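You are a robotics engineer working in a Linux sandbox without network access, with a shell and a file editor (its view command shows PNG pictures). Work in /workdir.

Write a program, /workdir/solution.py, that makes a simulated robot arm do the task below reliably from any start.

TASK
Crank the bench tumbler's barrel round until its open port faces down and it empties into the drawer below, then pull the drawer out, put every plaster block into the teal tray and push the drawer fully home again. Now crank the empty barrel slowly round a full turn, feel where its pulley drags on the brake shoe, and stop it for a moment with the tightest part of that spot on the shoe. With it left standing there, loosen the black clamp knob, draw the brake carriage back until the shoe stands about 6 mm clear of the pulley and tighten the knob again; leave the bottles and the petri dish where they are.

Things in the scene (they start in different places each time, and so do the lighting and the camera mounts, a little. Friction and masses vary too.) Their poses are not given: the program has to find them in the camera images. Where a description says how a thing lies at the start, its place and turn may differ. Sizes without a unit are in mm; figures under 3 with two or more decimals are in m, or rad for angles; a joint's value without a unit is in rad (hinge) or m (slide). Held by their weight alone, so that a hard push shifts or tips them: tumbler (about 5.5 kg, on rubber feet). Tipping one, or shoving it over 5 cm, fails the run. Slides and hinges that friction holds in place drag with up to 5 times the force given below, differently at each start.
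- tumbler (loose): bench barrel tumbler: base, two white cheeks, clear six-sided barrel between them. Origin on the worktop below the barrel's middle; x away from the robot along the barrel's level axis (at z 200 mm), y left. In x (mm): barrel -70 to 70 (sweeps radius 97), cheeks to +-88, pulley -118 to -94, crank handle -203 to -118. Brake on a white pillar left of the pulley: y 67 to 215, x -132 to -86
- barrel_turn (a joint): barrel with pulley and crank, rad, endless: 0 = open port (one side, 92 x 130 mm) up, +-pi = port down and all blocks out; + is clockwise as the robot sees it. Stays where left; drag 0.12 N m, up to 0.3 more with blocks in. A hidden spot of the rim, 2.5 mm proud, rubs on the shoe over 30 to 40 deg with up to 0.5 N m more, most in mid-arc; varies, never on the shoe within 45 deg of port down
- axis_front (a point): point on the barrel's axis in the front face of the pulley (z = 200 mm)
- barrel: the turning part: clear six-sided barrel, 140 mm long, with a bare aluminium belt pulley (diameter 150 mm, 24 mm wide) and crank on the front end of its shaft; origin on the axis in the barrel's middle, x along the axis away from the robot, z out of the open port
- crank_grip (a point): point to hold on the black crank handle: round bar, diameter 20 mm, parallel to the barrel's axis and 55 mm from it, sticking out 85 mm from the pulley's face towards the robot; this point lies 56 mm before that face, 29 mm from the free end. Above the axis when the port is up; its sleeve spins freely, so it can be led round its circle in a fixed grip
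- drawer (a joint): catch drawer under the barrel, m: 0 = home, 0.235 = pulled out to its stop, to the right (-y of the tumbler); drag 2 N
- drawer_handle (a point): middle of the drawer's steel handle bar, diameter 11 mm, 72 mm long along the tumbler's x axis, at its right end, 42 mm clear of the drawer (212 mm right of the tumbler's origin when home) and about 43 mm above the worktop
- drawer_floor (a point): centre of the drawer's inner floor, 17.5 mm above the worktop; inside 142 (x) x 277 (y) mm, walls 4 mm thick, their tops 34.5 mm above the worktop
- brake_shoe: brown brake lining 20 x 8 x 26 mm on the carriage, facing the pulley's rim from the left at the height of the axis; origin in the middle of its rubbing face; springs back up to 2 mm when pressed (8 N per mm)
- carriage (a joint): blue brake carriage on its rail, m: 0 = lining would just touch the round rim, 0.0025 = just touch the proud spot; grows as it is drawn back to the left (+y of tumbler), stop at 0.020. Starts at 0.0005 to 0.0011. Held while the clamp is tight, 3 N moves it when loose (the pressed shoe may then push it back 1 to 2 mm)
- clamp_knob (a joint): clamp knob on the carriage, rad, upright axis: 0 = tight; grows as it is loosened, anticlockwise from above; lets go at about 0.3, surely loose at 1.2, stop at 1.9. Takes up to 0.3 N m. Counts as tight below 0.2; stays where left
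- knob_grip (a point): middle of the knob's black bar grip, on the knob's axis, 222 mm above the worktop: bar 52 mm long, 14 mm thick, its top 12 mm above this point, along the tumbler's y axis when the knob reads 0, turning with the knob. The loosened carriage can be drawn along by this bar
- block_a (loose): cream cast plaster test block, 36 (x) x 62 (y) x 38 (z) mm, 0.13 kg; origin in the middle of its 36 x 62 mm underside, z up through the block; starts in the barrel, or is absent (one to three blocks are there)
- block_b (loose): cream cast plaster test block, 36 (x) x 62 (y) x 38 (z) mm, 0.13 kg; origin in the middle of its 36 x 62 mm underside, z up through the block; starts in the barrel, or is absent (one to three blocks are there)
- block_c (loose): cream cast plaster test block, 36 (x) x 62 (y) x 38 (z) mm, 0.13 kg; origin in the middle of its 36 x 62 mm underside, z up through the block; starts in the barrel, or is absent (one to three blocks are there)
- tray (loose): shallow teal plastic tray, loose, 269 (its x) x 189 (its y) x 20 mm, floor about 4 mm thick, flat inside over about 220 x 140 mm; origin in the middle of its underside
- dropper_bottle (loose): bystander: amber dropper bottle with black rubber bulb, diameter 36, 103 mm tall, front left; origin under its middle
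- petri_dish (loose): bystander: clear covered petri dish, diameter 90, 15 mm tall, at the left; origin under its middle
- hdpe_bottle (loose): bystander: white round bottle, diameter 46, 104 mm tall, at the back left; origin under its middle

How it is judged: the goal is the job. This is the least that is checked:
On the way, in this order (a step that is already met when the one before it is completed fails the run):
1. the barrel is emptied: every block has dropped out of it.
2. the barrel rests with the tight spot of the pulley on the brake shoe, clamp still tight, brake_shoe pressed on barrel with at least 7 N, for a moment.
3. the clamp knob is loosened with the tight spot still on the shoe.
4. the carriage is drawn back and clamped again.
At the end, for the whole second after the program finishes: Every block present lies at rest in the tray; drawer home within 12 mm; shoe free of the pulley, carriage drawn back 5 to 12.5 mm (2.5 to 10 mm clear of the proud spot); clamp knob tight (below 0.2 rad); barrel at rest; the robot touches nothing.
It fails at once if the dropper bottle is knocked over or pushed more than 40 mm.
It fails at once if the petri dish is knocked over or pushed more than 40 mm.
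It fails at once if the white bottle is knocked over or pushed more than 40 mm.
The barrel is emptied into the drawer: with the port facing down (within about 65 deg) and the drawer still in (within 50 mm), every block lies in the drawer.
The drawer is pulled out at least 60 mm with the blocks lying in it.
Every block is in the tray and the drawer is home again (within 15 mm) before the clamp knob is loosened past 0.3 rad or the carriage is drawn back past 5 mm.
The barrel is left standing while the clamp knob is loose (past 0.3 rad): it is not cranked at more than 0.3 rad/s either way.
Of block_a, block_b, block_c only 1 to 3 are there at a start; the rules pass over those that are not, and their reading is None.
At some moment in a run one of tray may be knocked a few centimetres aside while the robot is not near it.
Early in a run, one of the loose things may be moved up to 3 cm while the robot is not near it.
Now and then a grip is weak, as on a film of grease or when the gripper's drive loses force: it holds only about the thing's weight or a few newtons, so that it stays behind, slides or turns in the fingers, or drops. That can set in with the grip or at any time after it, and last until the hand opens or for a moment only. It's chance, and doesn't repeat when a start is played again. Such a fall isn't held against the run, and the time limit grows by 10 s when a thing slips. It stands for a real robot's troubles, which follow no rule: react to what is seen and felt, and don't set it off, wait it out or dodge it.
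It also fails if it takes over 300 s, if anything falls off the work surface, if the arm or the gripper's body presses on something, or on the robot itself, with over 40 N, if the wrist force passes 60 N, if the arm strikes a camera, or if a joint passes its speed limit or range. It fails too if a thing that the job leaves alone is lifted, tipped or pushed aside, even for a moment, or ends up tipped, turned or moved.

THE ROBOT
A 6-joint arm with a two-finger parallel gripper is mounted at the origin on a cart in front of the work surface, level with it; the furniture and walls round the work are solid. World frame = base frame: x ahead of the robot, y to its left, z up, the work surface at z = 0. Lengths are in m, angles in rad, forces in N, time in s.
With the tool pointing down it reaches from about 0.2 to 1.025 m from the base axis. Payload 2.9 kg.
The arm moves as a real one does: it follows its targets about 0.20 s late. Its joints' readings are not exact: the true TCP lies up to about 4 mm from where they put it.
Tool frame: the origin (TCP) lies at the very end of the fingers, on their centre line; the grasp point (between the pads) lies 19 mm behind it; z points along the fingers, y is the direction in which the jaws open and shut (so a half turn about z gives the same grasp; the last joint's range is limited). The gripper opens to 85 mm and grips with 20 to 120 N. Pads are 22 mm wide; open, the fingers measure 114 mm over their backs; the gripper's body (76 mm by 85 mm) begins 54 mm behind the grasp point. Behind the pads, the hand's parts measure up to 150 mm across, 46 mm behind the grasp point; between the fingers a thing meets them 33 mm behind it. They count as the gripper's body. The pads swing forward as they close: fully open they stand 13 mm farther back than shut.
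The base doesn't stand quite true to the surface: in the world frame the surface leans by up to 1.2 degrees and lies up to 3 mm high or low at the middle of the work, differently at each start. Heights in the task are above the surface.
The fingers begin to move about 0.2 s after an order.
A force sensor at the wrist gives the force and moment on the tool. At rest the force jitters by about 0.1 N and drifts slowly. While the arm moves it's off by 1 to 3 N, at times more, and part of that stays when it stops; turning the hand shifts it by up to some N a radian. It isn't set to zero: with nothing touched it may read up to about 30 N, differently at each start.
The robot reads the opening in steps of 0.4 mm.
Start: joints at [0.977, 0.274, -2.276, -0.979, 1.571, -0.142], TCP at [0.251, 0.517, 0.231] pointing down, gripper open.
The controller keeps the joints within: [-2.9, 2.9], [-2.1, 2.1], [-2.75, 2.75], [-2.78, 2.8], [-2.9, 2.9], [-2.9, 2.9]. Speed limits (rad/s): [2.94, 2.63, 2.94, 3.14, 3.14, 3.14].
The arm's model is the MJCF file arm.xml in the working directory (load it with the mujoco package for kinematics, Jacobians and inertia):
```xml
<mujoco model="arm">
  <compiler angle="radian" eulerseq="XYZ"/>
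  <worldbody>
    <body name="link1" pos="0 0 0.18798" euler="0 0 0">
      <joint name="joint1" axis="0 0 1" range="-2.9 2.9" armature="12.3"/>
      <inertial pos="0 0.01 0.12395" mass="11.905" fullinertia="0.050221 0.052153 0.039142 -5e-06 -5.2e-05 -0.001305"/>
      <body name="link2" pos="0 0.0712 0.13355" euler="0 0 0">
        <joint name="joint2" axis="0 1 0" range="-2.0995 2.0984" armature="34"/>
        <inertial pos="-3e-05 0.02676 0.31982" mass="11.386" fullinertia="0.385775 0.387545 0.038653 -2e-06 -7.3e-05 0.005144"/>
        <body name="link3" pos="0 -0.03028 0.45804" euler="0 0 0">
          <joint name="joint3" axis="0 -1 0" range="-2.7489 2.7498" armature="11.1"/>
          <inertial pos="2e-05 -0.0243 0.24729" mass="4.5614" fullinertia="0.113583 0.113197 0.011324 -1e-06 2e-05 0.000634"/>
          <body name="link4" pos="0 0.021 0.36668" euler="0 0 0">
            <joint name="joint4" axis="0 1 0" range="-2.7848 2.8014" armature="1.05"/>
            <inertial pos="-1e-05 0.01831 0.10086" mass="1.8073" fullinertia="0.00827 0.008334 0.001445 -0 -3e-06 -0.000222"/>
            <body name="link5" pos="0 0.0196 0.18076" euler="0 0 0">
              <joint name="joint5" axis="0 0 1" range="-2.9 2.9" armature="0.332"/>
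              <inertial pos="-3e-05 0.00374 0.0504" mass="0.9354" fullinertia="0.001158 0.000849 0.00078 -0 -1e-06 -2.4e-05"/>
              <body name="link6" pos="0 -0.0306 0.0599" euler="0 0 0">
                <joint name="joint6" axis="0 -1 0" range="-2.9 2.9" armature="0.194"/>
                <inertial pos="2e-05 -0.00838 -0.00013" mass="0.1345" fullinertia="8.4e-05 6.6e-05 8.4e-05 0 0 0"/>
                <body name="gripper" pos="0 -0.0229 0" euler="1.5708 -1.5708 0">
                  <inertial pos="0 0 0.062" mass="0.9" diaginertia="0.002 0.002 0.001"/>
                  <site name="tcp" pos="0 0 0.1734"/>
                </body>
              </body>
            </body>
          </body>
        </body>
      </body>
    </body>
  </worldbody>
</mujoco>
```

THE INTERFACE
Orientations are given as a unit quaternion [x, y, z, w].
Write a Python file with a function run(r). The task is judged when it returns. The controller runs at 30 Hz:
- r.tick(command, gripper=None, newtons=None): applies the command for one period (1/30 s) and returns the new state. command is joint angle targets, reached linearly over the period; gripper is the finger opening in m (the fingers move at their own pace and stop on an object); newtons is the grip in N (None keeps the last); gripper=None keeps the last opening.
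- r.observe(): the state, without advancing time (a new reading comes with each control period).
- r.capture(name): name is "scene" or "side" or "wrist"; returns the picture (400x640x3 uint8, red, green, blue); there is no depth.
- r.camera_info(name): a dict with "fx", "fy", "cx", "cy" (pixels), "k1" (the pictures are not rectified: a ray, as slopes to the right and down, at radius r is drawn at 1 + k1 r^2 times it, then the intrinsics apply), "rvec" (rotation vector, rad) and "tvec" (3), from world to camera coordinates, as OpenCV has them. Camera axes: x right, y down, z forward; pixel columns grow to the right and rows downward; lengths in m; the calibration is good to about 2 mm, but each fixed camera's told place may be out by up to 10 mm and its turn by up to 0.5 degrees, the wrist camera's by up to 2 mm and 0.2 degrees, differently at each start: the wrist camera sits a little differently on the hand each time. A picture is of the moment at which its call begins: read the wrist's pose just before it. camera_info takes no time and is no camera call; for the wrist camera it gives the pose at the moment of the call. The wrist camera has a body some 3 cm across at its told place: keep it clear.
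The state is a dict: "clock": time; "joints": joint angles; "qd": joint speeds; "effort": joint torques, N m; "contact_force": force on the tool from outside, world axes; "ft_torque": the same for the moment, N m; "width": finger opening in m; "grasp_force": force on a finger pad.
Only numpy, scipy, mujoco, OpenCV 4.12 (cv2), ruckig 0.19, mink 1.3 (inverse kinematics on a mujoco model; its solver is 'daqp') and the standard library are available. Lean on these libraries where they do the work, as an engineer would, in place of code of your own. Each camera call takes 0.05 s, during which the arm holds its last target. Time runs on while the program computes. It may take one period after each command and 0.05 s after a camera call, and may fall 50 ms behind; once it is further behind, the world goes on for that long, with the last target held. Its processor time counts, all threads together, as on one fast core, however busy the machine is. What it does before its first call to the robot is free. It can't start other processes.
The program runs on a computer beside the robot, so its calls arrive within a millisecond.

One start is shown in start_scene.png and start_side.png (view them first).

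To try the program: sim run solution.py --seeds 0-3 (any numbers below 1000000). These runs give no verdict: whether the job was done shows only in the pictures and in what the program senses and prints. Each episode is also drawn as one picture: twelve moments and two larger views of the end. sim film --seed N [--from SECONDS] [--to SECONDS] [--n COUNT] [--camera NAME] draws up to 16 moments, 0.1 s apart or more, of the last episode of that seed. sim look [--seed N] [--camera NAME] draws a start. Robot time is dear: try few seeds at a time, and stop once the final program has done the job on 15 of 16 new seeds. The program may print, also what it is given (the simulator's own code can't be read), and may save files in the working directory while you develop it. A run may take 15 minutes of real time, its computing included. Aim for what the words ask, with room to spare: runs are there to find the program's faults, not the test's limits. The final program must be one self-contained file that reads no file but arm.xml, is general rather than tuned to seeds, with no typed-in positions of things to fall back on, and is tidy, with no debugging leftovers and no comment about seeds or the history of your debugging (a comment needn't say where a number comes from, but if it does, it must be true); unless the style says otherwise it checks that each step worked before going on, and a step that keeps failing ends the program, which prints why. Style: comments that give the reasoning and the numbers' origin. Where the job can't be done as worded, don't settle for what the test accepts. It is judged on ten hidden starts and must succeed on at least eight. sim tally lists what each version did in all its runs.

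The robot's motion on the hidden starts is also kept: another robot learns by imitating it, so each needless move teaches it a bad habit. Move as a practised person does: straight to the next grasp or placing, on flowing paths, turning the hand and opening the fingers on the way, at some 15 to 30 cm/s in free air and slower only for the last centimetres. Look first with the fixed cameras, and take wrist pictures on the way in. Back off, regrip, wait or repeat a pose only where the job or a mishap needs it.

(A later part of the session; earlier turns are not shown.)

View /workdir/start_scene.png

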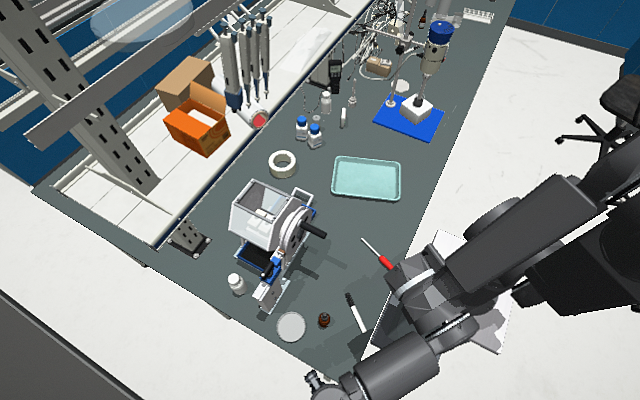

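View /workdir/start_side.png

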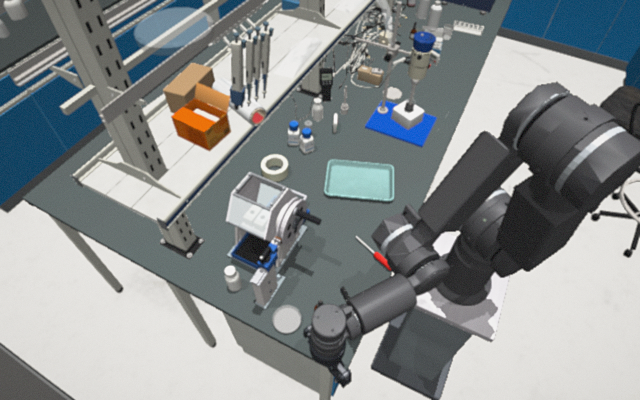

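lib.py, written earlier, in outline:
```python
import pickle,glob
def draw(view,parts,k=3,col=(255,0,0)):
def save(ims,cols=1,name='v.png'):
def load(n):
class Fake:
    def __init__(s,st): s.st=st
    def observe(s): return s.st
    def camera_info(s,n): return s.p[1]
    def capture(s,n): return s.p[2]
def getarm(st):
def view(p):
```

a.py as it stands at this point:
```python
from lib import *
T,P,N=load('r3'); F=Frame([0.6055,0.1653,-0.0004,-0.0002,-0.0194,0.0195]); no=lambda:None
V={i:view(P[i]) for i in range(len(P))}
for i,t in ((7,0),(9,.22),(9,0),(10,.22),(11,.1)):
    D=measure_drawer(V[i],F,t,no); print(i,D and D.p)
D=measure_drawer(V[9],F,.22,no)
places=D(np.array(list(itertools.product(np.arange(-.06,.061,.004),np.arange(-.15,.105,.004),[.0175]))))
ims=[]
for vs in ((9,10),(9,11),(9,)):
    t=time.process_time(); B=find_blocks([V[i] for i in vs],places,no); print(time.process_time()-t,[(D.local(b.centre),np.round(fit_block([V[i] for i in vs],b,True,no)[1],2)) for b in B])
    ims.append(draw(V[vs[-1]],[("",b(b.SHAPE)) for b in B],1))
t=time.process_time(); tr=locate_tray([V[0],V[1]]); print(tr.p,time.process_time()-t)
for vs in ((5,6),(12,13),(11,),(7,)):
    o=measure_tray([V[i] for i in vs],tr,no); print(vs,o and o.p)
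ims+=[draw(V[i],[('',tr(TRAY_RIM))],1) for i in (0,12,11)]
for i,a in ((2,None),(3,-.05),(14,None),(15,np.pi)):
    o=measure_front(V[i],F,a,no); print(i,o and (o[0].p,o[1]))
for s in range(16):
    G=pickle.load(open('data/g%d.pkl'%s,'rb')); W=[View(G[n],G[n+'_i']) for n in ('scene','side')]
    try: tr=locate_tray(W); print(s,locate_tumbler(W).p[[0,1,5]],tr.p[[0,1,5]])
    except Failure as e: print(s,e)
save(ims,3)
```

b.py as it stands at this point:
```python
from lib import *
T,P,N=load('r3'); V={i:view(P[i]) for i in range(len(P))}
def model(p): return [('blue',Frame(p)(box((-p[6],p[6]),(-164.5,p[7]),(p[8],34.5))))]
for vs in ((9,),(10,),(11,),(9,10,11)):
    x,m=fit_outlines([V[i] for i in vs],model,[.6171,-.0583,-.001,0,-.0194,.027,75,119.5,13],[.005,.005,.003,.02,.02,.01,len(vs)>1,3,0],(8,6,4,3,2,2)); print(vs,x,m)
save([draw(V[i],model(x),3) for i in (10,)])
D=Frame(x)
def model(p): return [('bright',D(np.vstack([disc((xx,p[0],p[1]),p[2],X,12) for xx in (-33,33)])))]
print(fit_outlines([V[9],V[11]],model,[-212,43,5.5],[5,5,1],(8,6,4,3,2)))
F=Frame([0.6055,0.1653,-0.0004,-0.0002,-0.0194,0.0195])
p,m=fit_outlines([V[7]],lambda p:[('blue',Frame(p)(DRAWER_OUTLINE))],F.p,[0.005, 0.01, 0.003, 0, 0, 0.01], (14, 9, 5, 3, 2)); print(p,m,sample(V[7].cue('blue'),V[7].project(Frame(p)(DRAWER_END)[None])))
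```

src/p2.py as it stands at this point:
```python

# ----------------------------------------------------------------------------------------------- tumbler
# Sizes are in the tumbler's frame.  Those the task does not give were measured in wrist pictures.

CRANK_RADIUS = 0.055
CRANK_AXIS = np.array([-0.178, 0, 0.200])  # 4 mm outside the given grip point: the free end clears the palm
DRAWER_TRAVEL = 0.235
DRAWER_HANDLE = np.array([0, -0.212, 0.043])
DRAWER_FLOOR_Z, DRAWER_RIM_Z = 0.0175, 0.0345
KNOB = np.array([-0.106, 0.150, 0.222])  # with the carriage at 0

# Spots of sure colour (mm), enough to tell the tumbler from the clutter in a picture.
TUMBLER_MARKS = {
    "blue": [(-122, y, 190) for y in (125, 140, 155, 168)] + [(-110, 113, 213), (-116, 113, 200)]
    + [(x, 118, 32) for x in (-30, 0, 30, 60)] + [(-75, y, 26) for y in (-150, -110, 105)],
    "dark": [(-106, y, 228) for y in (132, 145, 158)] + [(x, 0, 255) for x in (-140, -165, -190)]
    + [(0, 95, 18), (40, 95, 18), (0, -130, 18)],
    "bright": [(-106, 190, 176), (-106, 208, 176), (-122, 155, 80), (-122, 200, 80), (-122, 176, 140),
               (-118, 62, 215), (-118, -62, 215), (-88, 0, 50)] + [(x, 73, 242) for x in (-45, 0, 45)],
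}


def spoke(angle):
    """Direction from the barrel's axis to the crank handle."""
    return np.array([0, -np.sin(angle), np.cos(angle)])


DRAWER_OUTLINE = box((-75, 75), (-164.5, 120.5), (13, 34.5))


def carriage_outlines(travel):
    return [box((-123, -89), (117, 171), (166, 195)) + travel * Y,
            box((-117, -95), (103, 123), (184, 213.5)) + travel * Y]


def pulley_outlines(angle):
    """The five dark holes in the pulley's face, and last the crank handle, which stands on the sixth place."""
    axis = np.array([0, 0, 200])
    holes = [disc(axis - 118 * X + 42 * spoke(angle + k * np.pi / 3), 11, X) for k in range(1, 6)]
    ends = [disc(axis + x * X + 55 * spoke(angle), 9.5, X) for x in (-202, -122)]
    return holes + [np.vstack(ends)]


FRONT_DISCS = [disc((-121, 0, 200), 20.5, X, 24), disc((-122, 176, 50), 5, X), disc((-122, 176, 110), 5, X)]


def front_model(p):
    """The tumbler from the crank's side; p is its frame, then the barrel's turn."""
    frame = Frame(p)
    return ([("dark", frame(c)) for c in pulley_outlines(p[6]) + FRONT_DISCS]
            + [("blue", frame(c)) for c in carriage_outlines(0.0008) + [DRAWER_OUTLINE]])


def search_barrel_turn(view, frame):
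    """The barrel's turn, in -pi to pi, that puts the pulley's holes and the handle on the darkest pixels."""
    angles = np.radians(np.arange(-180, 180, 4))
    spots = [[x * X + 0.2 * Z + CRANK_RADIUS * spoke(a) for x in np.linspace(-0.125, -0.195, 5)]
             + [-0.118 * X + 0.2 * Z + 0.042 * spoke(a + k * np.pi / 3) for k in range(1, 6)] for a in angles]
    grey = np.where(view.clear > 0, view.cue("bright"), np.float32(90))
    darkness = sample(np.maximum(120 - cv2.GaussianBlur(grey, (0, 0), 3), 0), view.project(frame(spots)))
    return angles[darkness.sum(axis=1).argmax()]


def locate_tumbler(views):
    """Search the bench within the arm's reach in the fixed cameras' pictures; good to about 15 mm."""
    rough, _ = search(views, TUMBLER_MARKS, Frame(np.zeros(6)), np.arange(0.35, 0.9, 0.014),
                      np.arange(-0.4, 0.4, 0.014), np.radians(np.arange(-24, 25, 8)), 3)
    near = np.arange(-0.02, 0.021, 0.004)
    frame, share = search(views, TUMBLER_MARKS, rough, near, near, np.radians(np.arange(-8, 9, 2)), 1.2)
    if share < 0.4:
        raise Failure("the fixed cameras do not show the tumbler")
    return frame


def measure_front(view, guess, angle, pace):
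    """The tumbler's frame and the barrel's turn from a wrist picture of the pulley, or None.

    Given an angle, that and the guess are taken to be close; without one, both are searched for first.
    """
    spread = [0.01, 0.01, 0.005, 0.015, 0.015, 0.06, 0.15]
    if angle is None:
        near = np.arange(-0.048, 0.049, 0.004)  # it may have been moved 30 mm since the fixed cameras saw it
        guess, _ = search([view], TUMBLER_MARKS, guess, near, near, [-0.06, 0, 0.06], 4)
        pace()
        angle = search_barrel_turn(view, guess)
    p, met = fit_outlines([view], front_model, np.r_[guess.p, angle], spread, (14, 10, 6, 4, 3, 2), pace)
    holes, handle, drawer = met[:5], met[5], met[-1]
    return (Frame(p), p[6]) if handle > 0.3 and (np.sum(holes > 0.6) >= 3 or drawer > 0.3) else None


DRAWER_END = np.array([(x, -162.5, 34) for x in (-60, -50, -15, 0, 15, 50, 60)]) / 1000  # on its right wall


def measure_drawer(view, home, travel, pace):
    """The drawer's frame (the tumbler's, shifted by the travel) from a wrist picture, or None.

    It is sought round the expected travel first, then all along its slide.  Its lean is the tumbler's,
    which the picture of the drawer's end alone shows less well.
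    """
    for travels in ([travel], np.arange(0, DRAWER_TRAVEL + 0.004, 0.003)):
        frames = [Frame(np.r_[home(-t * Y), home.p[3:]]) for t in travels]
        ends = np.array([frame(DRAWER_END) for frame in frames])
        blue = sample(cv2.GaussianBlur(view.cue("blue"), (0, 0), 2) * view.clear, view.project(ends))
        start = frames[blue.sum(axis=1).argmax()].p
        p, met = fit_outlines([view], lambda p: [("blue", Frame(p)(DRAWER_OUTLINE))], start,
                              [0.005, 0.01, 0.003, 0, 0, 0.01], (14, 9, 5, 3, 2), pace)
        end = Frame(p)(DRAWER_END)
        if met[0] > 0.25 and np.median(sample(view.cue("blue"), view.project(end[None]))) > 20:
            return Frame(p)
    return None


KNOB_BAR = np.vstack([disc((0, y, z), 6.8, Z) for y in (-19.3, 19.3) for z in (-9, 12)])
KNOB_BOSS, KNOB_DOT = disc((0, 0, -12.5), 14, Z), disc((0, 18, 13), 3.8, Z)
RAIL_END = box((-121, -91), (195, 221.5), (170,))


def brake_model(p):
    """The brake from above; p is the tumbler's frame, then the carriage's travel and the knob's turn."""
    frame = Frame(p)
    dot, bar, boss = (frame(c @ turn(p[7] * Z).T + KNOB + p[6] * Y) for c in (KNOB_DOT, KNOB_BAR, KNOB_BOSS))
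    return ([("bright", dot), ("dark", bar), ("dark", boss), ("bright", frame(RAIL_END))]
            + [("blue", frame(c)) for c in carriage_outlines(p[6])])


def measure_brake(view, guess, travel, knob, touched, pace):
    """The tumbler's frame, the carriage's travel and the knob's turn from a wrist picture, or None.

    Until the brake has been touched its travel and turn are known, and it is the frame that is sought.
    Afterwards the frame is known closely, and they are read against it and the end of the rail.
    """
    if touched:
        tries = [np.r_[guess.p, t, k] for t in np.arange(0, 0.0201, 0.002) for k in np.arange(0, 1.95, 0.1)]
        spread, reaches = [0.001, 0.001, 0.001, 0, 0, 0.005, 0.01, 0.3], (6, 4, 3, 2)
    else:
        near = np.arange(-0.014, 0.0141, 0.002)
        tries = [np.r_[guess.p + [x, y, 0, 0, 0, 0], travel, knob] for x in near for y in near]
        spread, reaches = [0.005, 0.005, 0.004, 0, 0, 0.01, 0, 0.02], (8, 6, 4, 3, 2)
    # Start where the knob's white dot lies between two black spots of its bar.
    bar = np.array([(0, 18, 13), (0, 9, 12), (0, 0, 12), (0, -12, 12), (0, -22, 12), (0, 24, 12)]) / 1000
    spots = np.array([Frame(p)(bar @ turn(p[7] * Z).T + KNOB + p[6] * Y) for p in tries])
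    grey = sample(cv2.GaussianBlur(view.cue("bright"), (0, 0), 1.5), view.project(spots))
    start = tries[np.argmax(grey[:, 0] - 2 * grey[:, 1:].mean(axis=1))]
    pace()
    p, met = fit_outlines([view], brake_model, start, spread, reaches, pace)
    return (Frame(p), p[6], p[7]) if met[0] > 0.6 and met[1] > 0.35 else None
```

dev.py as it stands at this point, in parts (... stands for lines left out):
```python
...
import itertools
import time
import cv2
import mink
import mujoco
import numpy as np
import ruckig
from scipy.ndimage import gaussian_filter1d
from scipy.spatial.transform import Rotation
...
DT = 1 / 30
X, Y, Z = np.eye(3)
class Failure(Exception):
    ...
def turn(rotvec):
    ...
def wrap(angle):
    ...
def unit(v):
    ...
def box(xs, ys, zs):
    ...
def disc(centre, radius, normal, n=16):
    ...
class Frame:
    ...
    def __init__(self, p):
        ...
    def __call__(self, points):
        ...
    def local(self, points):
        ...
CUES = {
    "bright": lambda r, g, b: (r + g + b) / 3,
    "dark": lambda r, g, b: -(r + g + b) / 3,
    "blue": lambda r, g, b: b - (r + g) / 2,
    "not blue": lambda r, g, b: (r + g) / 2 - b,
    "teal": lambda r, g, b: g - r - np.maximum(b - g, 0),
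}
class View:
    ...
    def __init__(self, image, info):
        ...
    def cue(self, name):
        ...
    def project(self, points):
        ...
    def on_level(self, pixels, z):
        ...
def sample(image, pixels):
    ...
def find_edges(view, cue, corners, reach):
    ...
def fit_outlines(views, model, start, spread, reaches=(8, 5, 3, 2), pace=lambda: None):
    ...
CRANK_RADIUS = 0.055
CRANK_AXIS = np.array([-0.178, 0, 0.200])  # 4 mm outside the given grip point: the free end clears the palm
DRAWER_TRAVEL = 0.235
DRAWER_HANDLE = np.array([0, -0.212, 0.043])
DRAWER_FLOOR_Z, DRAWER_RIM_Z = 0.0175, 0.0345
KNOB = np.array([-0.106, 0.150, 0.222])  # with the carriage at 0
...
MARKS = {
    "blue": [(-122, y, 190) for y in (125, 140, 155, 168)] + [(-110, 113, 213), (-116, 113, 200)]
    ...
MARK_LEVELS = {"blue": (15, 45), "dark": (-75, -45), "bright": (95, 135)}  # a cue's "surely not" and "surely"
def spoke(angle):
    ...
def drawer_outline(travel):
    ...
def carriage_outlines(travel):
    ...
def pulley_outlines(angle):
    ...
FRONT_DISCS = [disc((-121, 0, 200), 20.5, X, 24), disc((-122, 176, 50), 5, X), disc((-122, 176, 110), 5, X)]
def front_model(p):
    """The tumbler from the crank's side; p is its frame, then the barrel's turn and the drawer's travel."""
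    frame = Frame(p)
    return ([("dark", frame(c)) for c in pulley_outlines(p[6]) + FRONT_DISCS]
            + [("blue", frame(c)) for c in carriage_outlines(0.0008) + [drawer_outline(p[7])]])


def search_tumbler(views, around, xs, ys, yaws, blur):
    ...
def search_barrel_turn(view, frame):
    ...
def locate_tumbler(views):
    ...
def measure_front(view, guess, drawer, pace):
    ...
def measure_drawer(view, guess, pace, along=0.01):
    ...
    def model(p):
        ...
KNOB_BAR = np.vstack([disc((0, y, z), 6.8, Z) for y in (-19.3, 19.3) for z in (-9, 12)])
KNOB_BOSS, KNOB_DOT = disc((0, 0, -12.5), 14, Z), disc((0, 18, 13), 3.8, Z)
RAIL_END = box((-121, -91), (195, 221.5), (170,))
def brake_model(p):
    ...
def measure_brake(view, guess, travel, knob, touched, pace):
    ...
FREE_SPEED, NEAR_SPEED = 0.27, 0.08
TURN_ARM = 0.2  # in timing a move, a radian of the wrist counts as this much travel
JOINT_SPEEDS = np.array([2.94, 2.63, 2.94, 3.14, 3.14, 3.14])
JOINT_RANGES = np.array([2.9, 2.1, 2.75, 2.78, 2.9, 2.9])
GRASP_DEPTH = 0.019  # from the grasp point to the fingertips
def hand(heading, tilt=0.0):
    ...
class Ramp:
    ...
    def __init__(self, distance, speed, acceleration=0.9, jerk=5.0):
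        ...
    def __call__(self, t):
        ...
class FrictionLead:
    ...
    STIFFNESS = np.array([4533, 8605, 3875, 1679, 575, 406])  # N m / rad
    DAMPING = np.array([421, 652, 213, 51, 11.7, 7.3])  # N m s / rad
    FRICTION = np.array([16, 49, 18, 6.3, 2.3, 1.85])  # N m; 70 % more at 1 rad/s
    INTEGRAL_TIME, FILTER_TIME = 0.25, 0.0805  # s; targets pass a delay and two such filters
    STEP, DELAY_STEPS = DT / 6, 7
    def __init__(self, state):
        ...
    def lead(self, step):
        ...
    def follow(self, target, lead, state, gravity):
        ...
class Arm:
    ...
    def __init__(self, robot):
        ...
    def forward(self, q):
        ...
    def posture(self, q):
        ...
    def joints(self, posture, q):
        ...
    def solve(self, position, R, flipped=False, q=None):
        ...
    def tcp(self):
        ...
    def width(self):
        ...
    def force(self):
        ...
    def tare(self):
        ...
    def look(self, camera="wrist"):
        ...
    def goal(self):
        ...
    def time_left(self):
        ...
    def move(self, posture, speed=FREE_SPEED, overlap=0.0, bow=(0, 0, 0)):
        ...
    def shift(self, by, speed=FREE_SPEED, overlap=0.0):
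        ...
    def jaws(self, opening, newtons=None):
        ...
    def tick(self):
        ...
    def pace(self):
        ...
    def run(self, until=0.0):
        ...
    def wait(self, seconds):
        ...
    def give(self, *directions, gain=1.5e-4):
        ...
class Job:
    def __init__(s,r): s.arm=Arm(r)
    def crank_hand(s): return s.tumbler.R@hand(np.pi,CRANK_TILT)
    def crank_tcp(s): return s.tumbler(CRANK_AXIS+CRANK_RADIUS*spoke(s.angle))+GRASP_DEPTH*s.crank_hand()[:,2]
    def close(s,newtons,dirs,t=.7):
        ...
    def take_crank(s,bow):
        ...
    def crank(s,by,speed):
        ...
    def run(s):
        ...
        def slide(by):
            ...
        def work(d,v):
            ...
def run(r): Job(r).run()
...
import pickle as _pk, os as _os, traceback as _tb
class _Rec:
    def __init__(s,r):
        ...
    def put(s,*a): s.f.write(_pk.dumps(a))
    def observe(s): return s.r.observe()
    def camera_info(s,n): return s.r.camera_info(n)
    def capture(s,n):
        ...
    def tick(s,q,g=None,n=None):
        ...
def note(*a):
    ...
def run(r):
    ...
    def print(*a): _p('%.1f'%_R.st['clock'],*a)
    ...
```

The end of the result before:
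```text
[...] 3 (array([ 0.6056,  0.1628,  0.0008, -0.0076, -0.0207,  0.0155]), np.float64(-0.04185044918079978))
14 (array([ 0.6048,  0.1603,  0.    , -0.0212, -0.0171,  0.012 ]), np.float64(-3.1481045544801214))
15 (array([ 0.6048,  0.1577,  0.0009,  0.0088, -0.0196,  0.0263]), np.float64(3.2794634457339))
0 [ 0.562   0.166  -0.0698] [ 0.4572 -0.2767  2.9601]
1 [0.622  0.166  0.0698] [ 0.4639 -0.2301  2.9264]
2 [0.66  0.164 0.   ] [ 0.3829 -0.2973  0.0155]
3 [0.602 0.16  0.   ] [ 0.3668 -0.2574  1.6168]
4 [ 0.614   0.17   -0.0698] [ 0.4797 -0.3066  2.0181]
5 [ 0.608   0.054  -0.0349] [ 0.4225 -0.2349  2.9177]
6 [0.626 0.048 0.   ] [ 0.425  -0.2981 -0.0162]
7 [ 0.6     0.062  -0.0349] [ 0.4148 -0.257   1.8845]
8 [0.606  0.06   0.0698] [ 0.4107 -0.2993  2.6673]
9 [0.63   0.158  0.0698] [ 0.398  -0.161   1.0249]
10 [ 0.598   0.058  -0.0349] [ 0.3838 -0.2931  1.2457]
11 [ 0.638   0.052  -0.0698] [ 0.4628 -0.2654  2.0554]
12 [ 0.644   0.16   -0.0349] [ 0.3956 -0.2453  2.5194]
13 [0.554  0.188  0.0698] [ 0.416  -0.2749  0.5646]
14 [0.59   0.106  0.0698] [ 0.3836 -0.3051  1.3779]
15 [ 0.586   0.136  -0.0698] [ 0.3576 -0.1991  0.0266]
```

```bash
cd /workdir; cat > cal.py <<'E'
from lib import *
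import sys
S,L=pickle.load(open('data/e1.pkl','rb')); C=[]
for i in (1,2,3,4): C.append((view(('wrist',*S[i]['wrist'],S[i]['s'])),[0.6165,0.1648,-0.0007,-0.0054,0.0139,0.0796,-.018]))
T,P,N=load('r3')
for i,a in ((2,-.05),(3,-.05),(14,-3.16),(15,-3.16)): C.append((view(P[i]),[0.6055,0.1645,0,-.003,-0.02,0.0195,a]))
names='y0 y1 zb sy1 sy2 sz1 sz2 sx hubx hubr hr he hb cy'.split(); g=np.array([-166,119,13,176,176,50,110,-122,-121,20.5,9.5,-202,-122,.8])
def model(p):
    F=Frame(p); d=dict(zip(names,p[7:])); ax=np.array([0,0,200])
    return [('dark',F(c)) for c in pulley_outlines(p[6])[:5]+[np.vstack([disc(ax+x*X+55*spoke(p[6]),d['hr'],X) for x in (d['he'],d['hb'])]),disc((d['hubx'],0,200),d['hubr'],X,24),disc((d['sx'],d['sy1'],d['sz1']),5,X),disc((d['sx'],d['sy2'],d['sz2']),5,X)]]+[('blue',F(c)) for c in carriage_outlines(d['cy']/1000)+[box((-75,75),(d['y0'],d['y1']),(d['zb'],34.5))]]
for it in range(4):
    R=[fit_outlines([v],model,np.r_[p,g],np.r_[.005,.005,.005,.02,.02,.02,.05,np.ones(len(g))*.7],(8,5,3,2,2)) for v,p in C]
    g=np.mean([x[7:] for x,m in R],0); C=[(v,x[:7]) for (v,_),(x,m) in zip(C,R)]
print(dict(zip(names,np.round(g,1).tolist())))
for x,m in R: print(x[:7],np.round(x[7:]-g,1),np.round(m,1))
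save([draw(v,model(x),2)[:600,200:1280] for (v,_),(x,m) in list(zip(C,R))[4:]],2)
E
python3 cal.py
```

View /workdir/v.png

```text
{'y0': -166.8, 'y1': 118.2, 'zb': 12.5, 'sy1': 176.2, 'sy2': 176.1, 'sz1': 50.1, 'sz2': 110.0, 'sx': -122.3, 'hubx': -121.2, 'hubr': 20.7, 'hr': 9.7, 'he': -201.6, 'hb': -122.0, 'cy': 0.4}
[ 0.617   0.165  -0.0011 -0.0058  0.0143  0.0803 -0.0173] [-0.  -0.  -0.  -0.  -0.1  0.1 -0.1  0.1 -0.1  0.  -0.1  0.1 -0.   0.1] [1.  1.  1.  1.  1.  0.8 0.6 0.6 0.8 0.5 0.6 0.5]
[ 0.6167  0.165  -0.0012 -0.0052  0.0149  0.0806 -0.0184] [-0.1 -0.   0.   0.   0.  -0.   0.1  0.1 -0.1 -0.2 -0.1  0.1 -0.   0.1] [0.9 1.  1.  0.9 0.8 0.7 0.5 0.4 0.8 0.6 0.6 0.5]
[ 0.6159  0.164  -0.0005  0.0043  0.0119  0.0876  0.0441] [ 0.3 -0.2  0.   0.1  0.1  0.1  0.1 -0.   0.  -0.  -0.  -0.1  0.   0.1] [0.  0.  1.  0.  0.  0.  0.  0.8 0.8 0.  0.  0.6]
[ 0.6167  0.165  -0.0024 -0.0057  0.0164  0.0801 -0.0206] [ 0.1 -0.1  0.1 -0.  -0.1  0.   0.1  0.1  0.1  0.2 -0.1 -0.2 -0.   0.1] [0.6 1.  1.  1.  1.  0.6 0.6 0.6 0.9 0.7 0.5 0.5]
[ 0.6055  0.1662 -0.0006  0.0024 -0.0193  0.022  -0.0553] [-0.1  0.1  0.1 -0.  -0.1 -0.   0.   0.1 -0.1 -0.   0.1  0.   0.  -0. ] [1.  1.  1.  0.9 0.9 0.8 0.6 0.  0.4 0.5 0.5 0.4]
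[ 0.6059  0.1649  0.0004 -0.0009 -0.0216  0.0216 -0.0529] [-0.2 -0.1  0.1  0.   0.1 -0.1 -0.1 -0.4 -0.   0.1  0.1  0.2  0.   0. ] [1.  1.  0.8 0.5 0.8 0.8 0.3 0.6 0.7 0.5 0.6 0.4]
[ 0.6049  0.1624 -0.     -0.0162 -0.0171  0.021  -3.15  ] [-0.1  0.2 -0.2 -0.  -0.  -0.   0.   0.1  0.1 -0.1 -0.  -0.1  0.  -0.4] [0.9 1.  1.  1.  0.9 0.8 0.8 0.  0.  0.1 0.3 0.6]
[ 0.6055  0.1598  0.0009  0.0099 -0.0225  0.0274 -3.0337] [ 0.2  0.1 -0.1 -0.   0.  -0.  -0.1 -0.1  0.  -0.   0.   0.   0.   0.1] [0.  0.  0.  0.  0.  0.9 0.  0.2 0.2 0.  0.  0.6]
```

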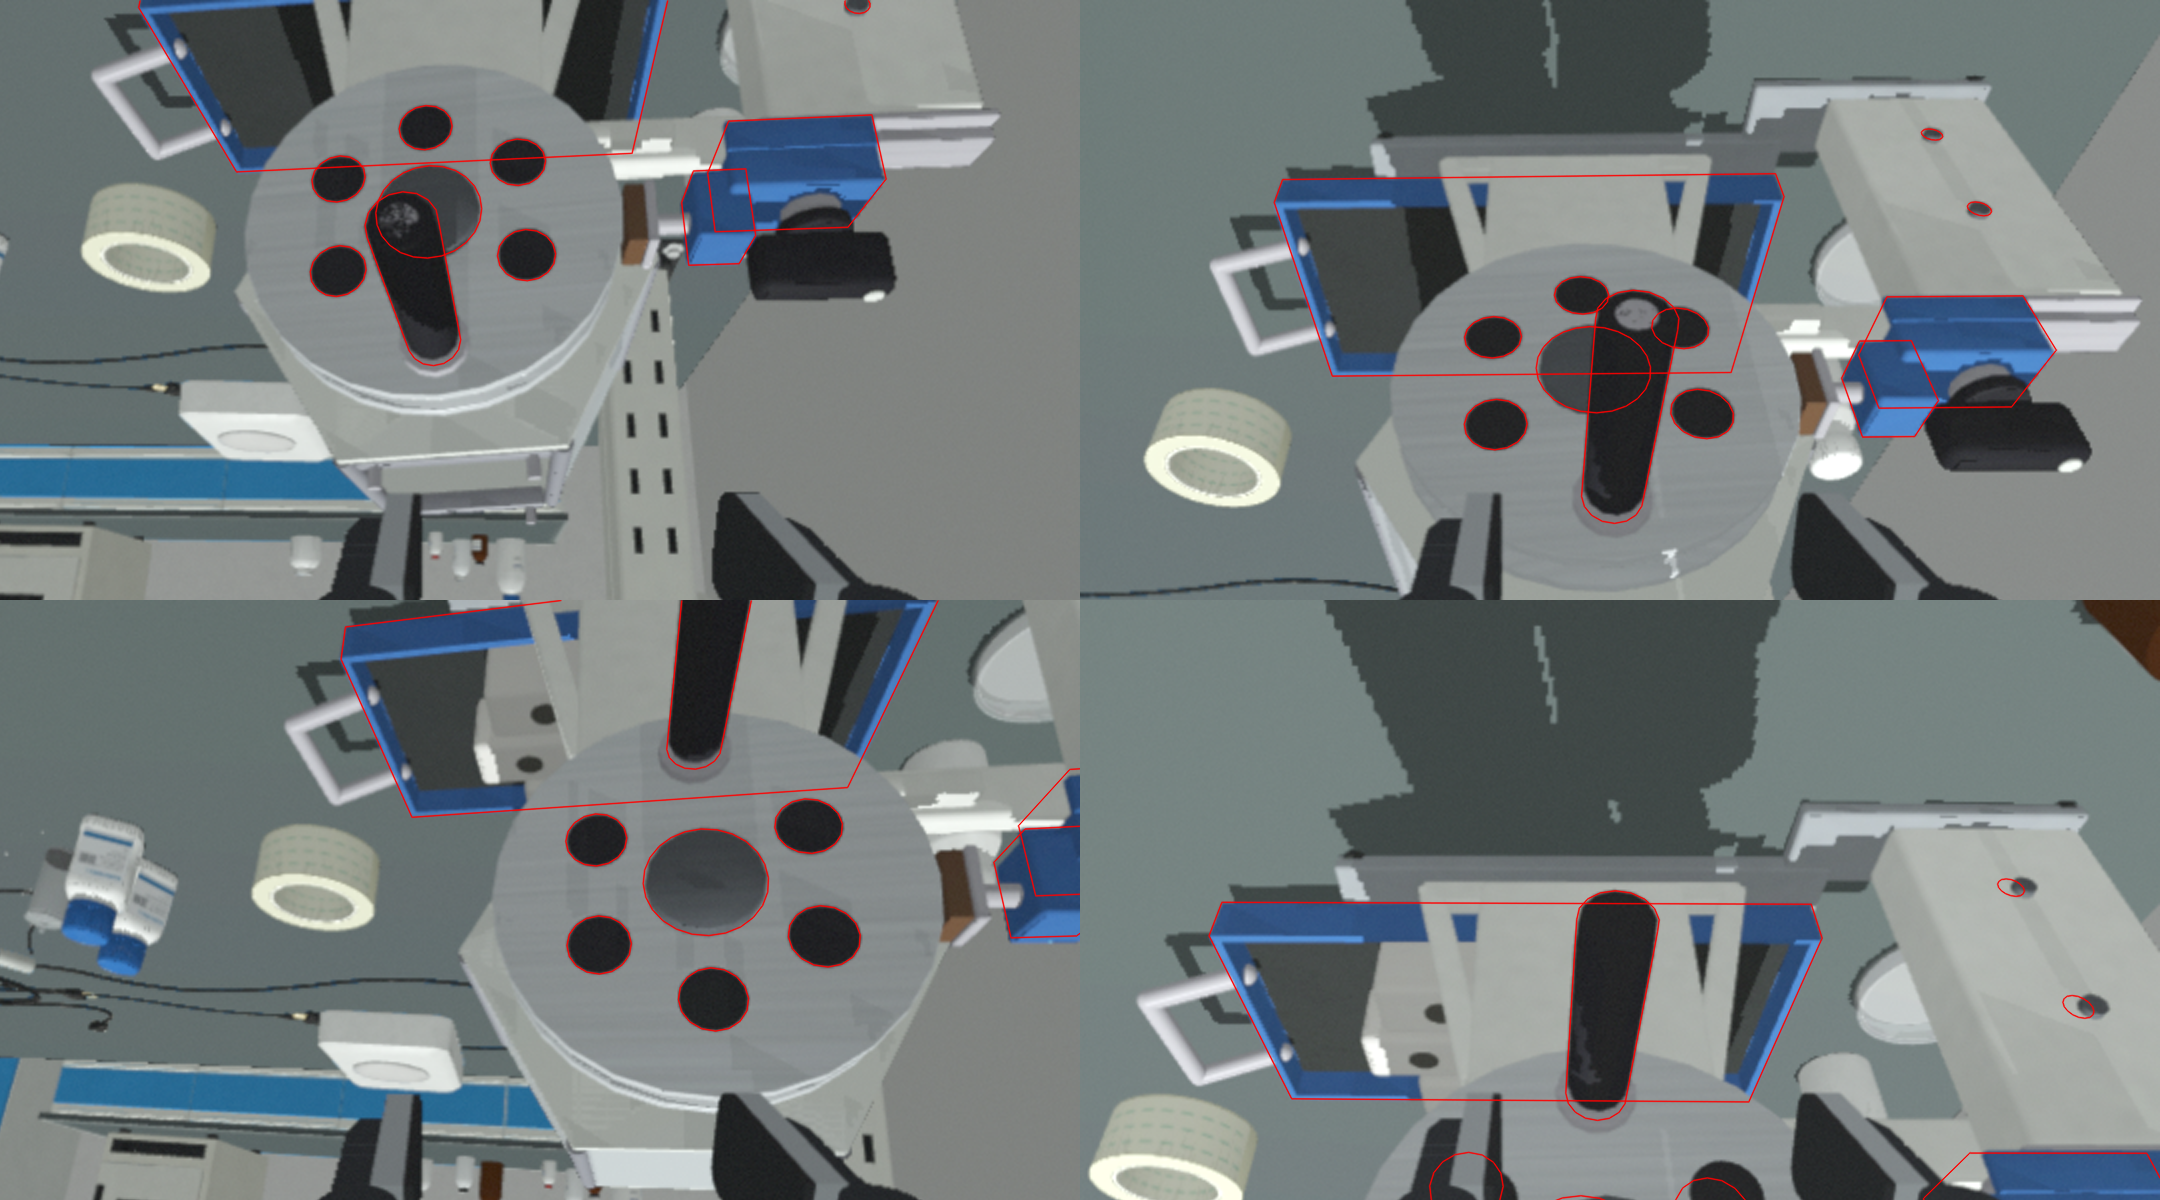

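```bash
cd /workdir; python3 - <<'E'
s=open('src/p2.py').read()
s=s.replace("(-164.5, 120.5), (13, 34.5)","(-167, 118), (12.5, 34.5)").replace("(x, -162.5, 34)","(x, -165, 34)").replace("(x, 118, 32)","(x, 116, 32)")
s=s.replace("p is its frame, then the barrel's turn","p is its frame, then the barrel's turn and the drawer's travel").replace("carriage_outlines(0.0008) + [DRAWER_OUTLINE]","carriage_outlines(CARRIAGE_START) + [DRAWER_OUTLINE - p[7] * Y]")
s=s.replace("KNOB = np.array","CARRIAGE_START = 0.0008\nKNOB = np.array")
a=s.index("def measure_front"); b=s.index("DRAWER_END =")
s=s[:a]+'''def measure_front(view, guess, first, pace):
    """The tumbler's frame and the barrel's turn from a wrist picture of the pulley, or None.

    At first the drawer is home and helps to find the lean; later the lean is known and the drawer may stand out.
    """
    near = np.arange(-0.048, 0.049, 0.004)  # it may have been moved 30 mm since the fixed cameras saw it
    guess, _ = search([view], TUMBLER_MARKS, guess, near, near, [-0.06, 0, 0.06] if first else [0], 4)
    pace()
    lean, drawer = (0.015, 0) if first else (0.0003, 0.003)
    p, met = fit_outlines([view], front_model, np.r_[guess.p, search_barrel_turn(view, guess), 0],
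                          [0.01, 0.01, 0.005, lean, lean, 0.06, 0.15, drawer], (14, 10, 6, 4, 3, 2), pace)
    return (Frame(p), p[6]) if np.sum(met[:5] > 0.6) >= 3 and met[5] > 0.3 else None


'''+s[b:]
open('src/p2.py','w').write(s)
E
cat > b.py <<'E'
from lib import *
S,L=pickle.load(open('data/e1.pkl','rb')); W=[view(('wrist',*S[i]['wrist'],S[i]['s'])) for i in (8,9,10,11)]
def model(p): return [('teal',Frame(p)(np.vstack([disc((x*(p[6]-p[8]),y*(p[7]-p[8]),19),p[8],Z) for x in (-1,1) for y in (-1,1)])))]
for vs in (W[1:2],W[1:3],W):
    x,m=fit_outlines(vs,model,[.4639,-.2301,0,-.005,.014,2.926,134.5,94.5,22],[.01,.01,.003,.01,.01,.05,len(vs)>1,len(vs)>1,5],(16,12,8,6,4,3,2,2)); print(x,m)
T,P,N=load('r3'); V={i:view(P[i]) for i in range(len(P))}
g=Frame([.3668,-.2574,-.004,0,-.02,1.6168])
p,m=fit_outlines([V[11]],lambda p:[('teal',Frame(p)(TRAY_RIM))],g.p,[.01,.01,0,0,0,.05],(10,6,4,2)); print(p,m)
save([draw(W[1],model(x),2),draw(W[2],model(x),2),draw(V[11],[('',Frame(p)(TRAY_RIM))],2),cv2.resize(np.repeat(np.clip(V[11].cue('teal')*5,0,255).astype(np.uint8)[...,None],3,2),None,fx=2,fy=2)],2)
E
python3 b.py
```

View /workdir/v.png

```text
[  0.4597  -0.2306   0.0019  -0.0086   0.0152   2.946  134.5     94.5     23.0415] [0.9882]
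[  0.4597  -0.2304   0.0023  -0.0035   0.0135   2.945  134.4542  94.5919  23.1259] [0.9552]
[  0.4596  -0.2308   0.0014  -0.0056   0.0132   2.9451 134.4546  94.616   23.1591] [0.8703]
[ 0.3668 -0.2574 -0.004   0.     -0.02    1.6168] [0.]
```

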